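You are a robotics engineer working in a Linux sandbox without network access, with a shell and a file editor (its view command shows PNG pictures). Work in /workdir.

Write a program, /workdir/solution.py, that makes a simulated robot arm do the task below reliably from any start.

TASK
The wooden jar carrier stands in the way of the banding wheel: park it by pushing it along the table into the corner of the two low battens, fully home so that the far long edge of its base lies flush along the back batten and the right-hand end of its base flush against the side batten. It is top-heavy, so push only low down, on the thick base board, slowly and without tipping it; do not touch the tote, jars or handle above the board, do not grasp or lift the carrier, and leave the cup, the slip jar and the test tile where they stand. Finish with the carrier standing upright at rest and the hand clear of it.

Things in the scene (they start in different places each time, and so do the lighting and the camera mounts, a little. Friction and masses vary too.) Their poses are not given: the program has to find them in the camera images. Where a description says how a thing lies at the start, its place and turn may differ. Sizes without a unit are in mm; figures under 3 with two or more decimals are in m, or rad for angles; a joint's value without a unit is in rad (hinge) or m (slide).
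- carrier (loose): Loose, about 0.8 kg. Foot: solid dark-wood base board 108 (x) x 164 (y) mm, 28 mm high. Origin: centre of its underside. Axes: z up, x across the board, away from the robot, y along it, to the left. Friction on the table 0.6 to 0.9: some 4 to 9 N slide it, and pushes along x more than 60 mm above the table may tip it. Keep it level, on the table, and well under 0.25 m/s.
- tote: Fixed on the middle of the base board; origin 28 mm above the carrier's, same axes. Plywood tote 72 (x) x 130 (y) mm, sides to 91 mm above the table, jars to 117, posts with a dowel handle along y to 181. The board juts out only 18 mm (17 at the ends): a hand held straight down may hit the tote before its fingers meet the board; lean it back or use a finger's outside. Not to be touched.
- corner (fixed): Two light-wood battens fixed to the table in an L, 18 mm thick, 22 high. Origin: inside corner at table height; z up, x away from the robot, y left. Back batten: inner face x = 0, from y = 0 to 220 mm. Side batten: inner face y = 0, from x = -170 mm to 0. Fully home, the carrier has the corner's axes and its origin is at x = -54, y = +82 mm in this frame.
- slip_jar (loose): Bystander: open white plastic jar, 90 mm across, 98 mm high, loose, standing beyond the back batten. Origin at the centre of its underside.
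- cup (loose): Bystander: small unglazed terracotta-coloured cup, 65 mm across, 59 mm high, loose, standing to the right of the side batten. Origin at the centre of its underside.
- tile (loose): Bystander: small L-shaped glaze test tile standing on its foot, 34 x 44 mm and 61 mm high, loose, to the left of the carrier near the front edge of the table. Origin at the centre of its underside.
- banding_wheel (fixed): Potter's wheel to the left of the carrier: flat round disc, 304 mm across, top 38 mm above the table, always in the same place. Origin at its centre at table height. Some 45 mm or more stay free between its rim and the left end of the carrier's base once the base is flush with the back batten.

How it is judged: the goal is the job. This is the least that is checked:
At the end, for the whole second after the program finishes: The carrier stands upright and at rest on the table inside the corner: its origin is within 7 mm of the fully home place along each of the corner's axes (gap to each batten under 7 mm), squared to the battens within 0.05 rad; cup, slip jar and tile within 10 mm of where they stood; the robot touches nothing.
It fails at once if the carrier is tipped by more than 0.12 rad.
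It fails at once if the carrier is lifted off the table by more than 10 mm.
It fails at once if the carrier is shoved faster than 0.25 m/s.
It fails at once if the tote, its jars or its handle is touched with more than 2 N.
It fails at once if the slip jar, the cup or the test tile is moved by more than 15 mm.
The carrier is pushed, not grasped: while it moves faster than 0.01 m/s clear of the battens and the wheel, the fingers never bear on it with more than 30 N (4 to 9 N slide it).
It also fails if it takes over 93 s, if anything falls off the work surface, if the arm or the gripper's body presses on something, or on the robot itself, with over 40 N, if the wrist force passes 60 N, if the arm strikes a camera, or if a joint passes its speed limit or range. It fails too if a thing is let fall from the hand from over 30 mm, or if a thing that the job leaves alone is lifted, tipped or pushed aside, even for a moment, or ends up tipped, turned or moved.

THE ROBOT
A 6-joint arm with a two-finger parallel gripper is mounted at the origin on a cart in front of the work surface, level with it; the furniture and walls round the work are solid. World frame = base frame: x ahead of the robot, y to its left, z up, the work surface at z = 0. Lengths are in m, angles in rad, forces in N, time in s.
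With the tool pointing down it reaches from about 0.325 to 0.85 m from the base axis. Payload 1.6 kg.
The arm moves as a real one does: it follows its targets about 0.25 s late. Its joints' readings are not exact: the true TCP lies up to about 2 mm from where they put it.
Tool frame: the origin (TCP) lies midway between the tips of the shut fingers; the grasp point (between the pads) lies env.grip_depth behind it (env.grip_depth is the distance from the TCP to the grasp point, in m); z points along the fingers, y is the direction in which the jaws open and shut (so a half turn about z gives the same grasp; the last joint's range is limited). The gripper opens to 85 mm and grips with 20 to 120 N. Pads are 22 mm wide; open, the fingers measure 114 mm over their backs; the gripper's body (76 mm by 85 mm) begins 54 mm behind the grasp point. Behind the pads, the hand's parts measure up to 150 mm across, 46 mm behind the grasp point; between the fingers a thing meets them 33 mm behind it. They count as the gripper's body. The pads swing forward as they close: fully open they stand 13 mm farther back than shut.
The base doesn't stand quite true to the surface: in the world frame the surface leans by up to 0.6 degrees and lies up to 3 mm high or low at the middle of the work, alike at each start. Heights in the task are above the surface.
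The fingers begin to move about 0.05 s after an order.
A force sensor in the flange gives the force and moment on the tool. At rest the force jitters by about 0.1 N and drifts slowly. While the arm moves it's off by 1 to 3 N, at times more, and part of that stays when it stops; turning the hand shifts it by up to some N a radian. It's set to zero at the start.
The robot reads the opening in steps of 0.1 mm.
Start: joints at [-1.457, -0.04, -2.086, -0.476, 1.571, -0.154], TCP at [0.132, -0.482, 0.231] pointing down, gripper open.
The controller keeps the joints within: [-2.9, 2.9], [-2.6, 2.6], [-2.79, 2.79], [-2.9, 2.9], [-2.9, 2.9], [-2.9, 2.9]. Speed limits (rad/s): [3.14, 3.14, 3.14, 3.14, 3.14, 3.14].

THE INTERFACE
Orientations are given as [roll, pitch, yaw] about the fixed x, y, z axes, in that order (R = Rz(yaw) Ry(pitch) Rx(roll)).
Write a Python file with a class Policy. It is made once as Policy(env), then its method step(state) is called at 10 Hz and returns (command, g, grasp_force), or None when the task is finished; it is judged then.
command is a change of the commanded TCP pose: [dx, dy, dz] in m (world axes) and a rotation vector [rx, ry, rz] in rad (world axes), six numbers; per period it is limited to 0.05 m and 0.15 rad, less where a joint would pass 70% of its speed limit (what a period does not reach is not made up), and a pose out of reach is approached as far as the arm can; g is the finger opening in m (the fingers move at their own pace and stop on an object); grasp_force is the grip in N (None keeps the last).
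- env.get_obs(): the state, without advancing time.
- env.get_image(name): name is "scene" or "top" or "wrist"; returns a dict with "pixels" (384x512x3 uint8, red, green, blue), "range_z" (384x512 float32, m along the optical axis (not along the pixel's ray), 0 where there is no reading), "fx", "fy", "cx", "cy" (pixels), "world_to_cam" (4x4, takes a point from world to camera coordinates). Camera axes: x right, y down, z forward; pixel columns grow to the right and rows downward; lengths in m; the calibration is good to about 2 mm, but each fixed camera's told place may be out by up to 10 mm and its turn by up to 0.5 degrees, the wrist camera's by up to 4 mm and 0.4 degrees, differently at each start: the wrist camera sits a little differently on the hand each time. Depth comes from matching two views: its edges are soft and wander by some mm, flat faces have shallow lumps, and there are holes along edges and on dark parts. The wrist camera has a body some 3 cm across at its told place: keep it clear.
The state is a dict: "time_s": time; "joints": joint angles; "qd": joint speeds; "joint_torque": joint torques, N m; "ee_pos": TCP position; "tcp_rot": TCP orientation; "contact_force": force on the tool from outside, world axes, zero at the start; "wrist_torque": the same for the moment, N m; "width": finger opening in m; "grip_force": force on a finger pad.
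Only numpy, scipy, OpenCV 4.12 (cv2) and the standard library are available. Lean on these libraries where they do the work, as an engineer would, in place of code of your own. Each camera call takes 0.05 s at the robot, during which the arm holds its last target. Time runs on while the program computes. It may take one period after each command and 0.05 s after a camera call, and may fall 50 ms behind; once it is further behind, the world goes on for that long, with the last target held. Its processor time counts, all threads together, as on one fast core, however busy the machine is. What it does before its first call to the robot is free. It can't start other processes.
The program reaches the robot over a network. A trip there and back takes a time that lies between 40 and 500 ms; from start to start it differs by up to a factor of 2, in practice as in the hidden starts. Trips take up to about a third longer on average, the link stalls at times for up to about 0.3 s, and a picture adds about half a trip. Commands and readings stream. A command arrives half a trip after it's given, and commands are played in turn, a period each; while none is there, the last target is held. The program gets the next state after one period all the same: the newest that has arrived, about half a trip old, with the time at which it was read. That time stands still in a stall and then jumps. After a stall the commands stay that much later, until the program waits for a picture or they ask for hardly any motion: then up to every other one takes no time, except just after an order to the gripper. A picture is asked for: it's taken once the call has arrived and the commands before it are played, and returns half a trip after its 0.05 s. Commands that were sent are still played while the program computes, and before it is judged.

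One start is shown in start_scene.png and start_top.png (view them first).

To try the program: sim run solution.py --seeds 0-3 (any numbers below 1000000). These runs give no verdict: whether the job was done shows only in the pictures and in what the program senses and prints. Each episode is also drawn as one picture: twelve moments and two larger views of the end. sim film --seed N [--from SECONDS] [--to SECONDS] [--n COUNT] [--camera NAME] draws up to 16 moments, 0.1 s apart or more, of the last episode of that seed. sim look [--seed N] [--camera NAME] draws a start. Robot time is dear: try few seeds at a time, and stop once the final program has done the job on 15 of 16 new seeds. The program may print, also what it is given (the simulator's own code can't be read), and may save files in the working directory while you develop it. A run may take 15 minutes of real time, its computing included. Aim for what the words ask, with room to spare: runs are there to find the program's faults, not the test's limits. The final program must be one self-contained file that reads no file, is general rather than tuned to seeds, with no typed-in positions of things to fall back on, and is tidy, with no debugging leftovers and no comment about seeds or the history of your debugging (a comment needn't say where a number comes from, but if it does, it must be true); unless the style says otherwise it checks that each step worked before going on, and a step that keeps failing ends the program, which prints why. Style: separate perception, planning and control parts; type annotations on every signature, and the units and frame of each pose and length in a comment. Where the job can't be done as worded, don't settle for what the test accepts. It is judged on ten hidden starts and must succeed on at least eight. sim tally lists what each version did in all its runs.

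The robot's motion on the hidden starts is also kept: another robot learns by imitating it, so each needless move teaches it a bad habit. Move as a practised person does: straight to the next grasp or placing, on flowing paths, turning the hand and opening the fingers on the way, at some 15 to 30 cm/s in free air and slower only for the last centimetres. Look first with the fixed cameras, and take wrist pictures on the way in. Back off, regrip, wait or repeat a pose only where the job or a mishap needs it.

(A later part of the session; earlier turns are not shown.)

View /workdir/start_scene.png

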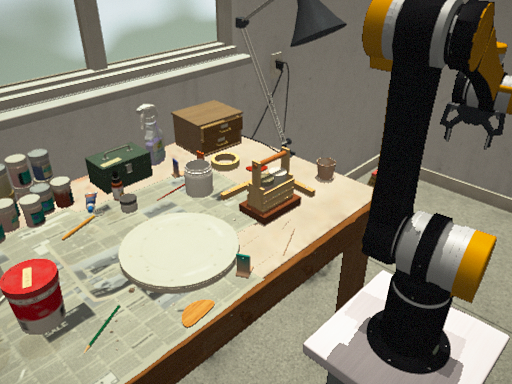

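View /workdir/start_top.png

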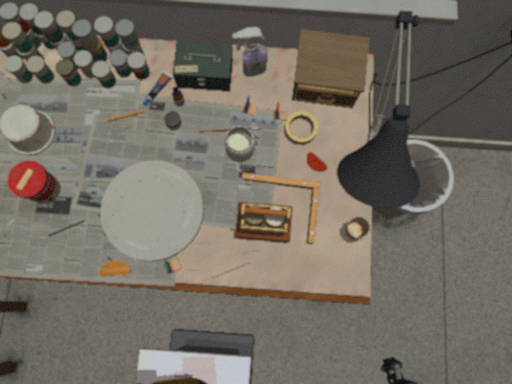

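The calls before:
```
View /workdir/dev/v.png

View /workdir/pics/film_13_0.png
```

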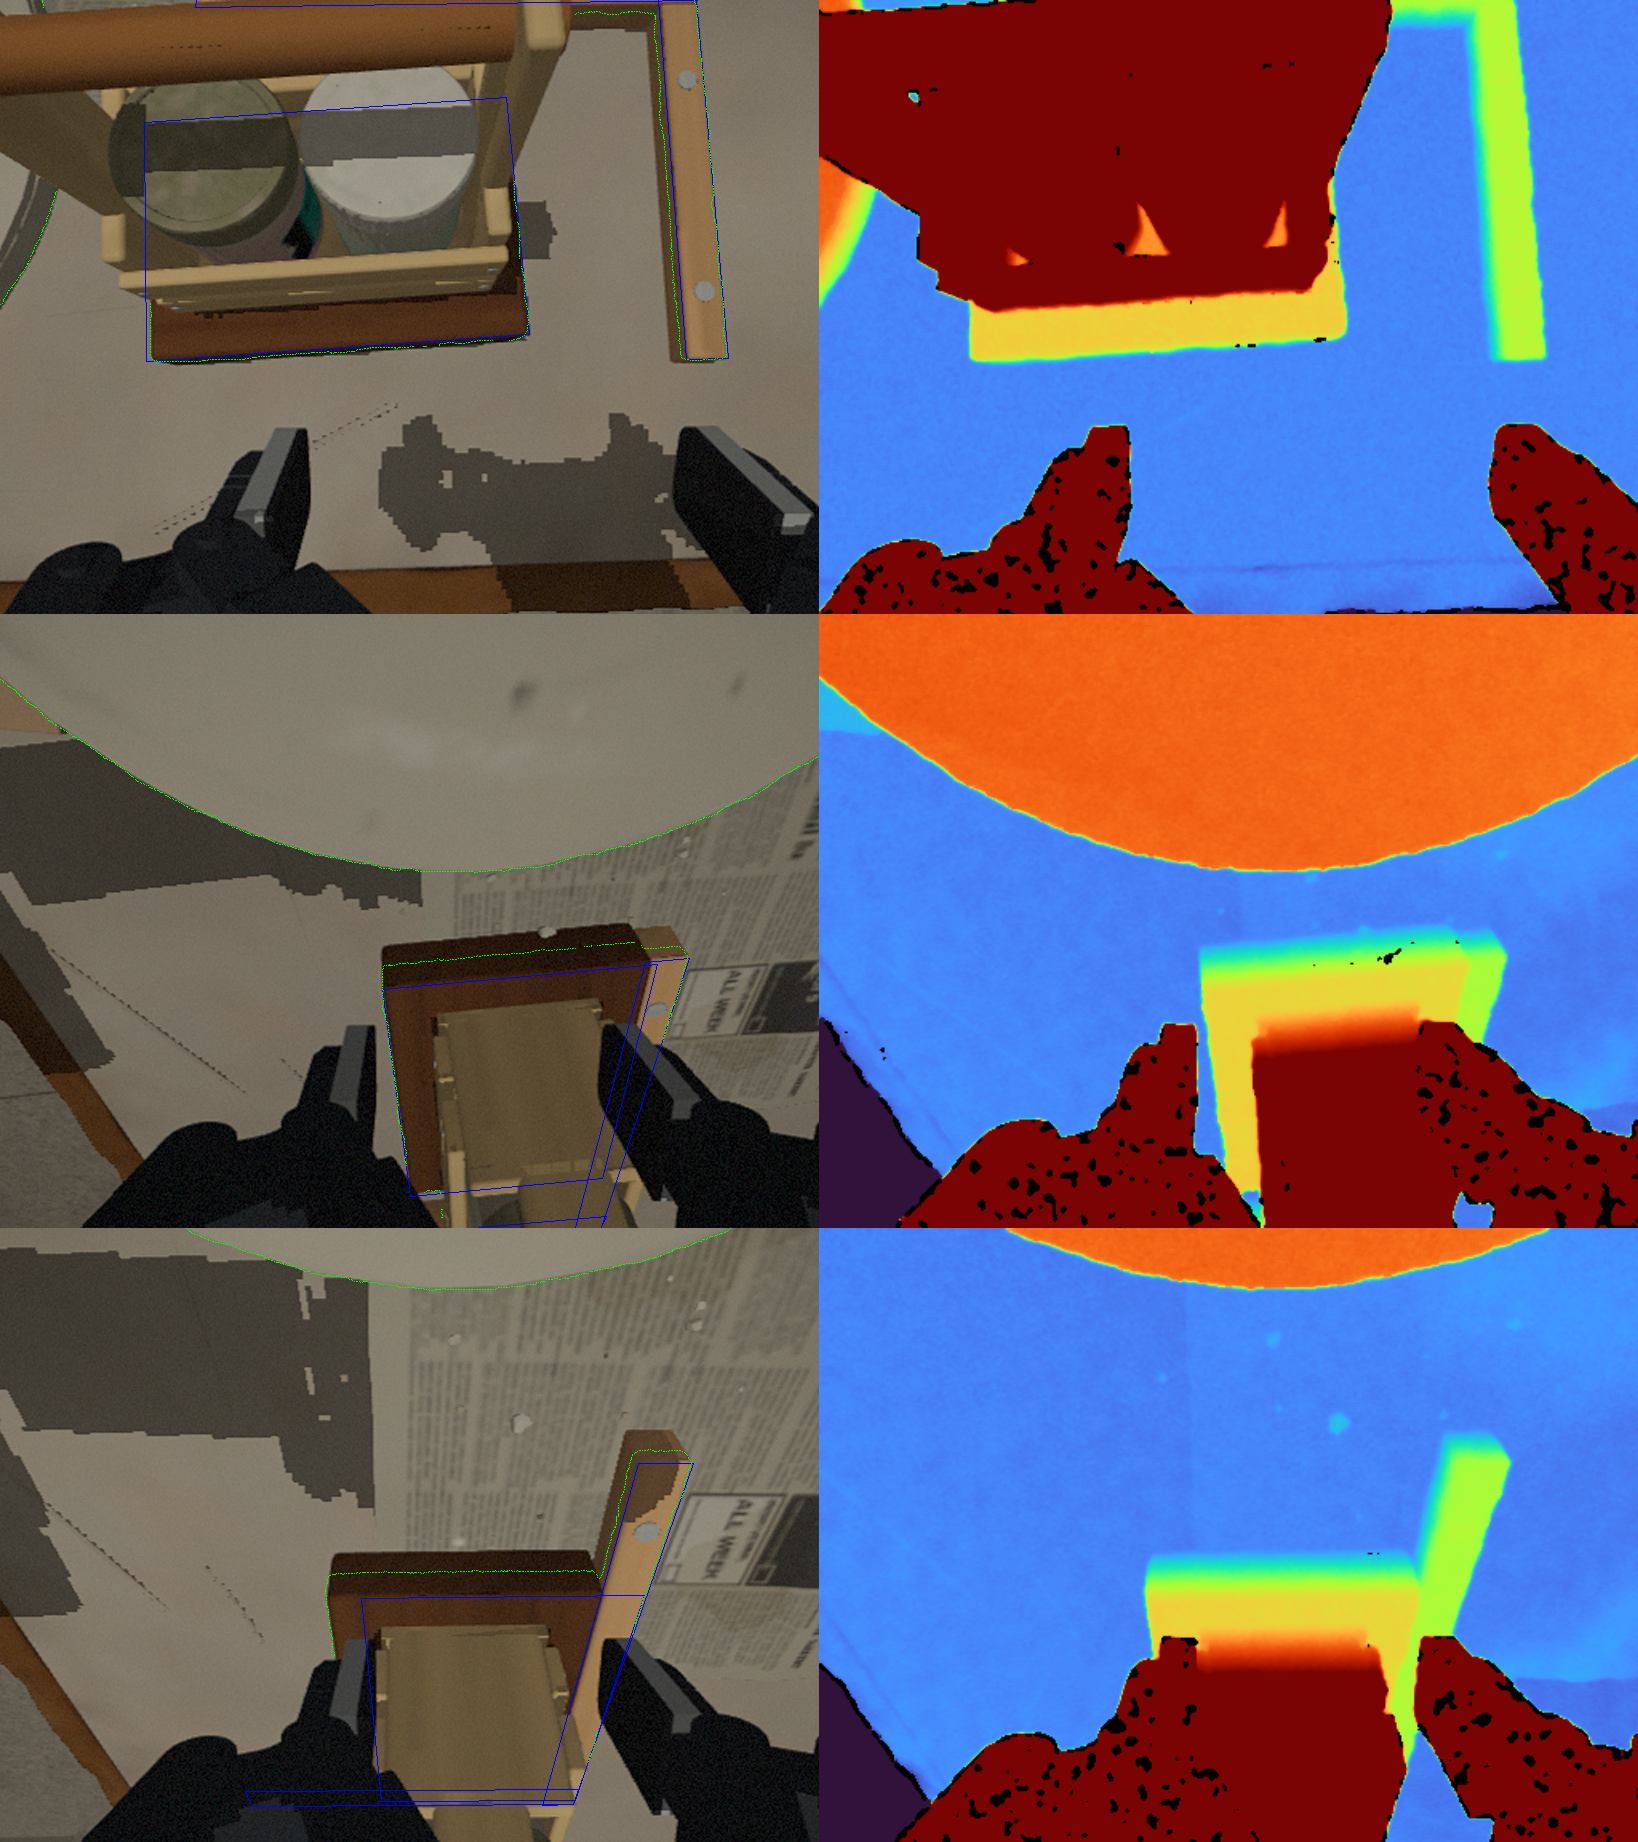

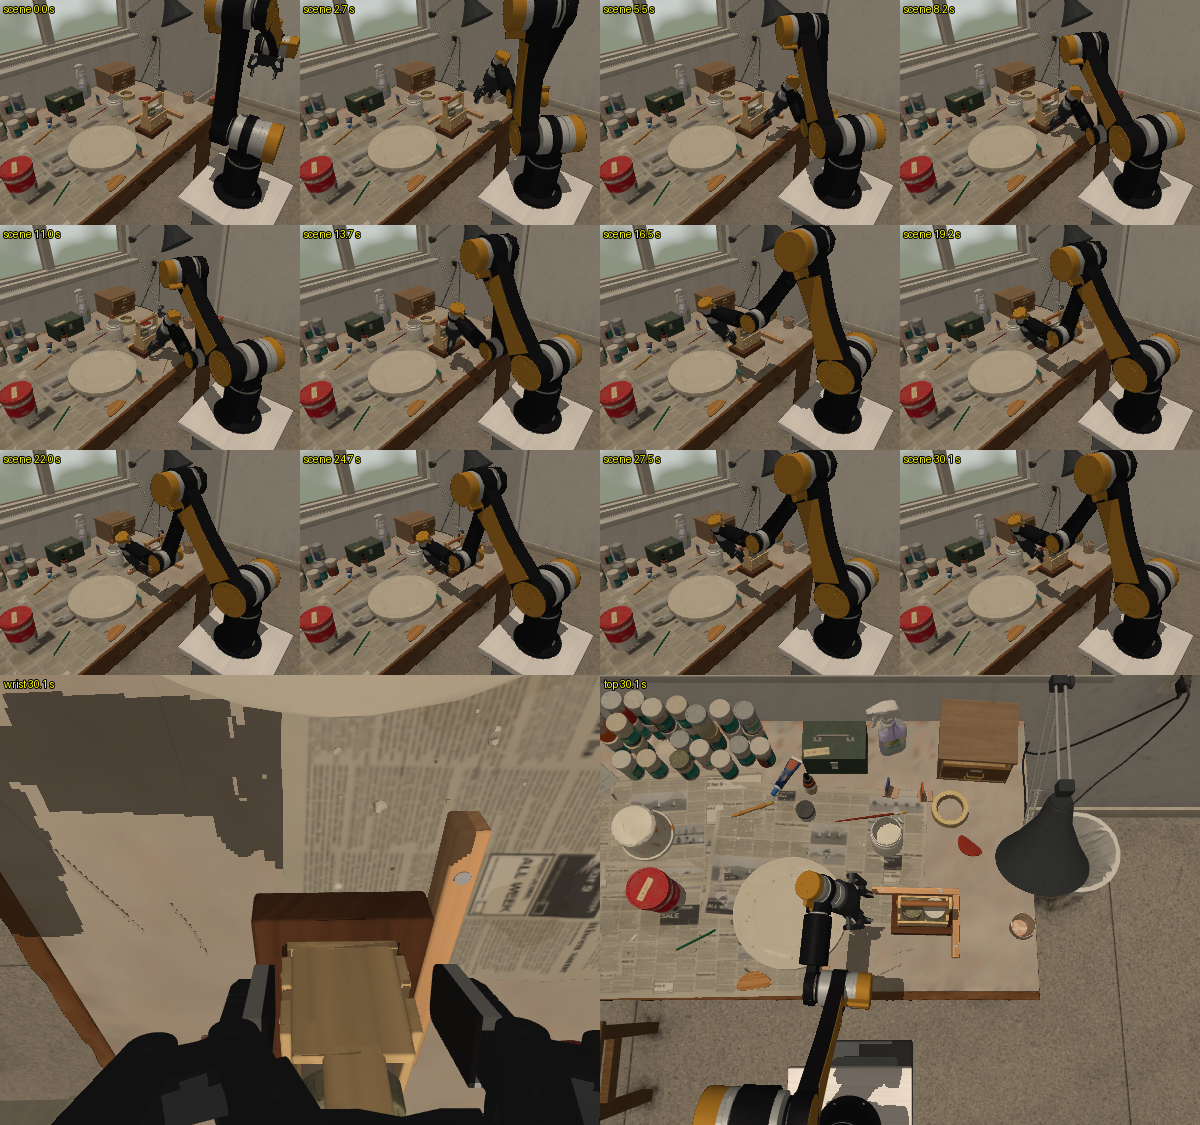

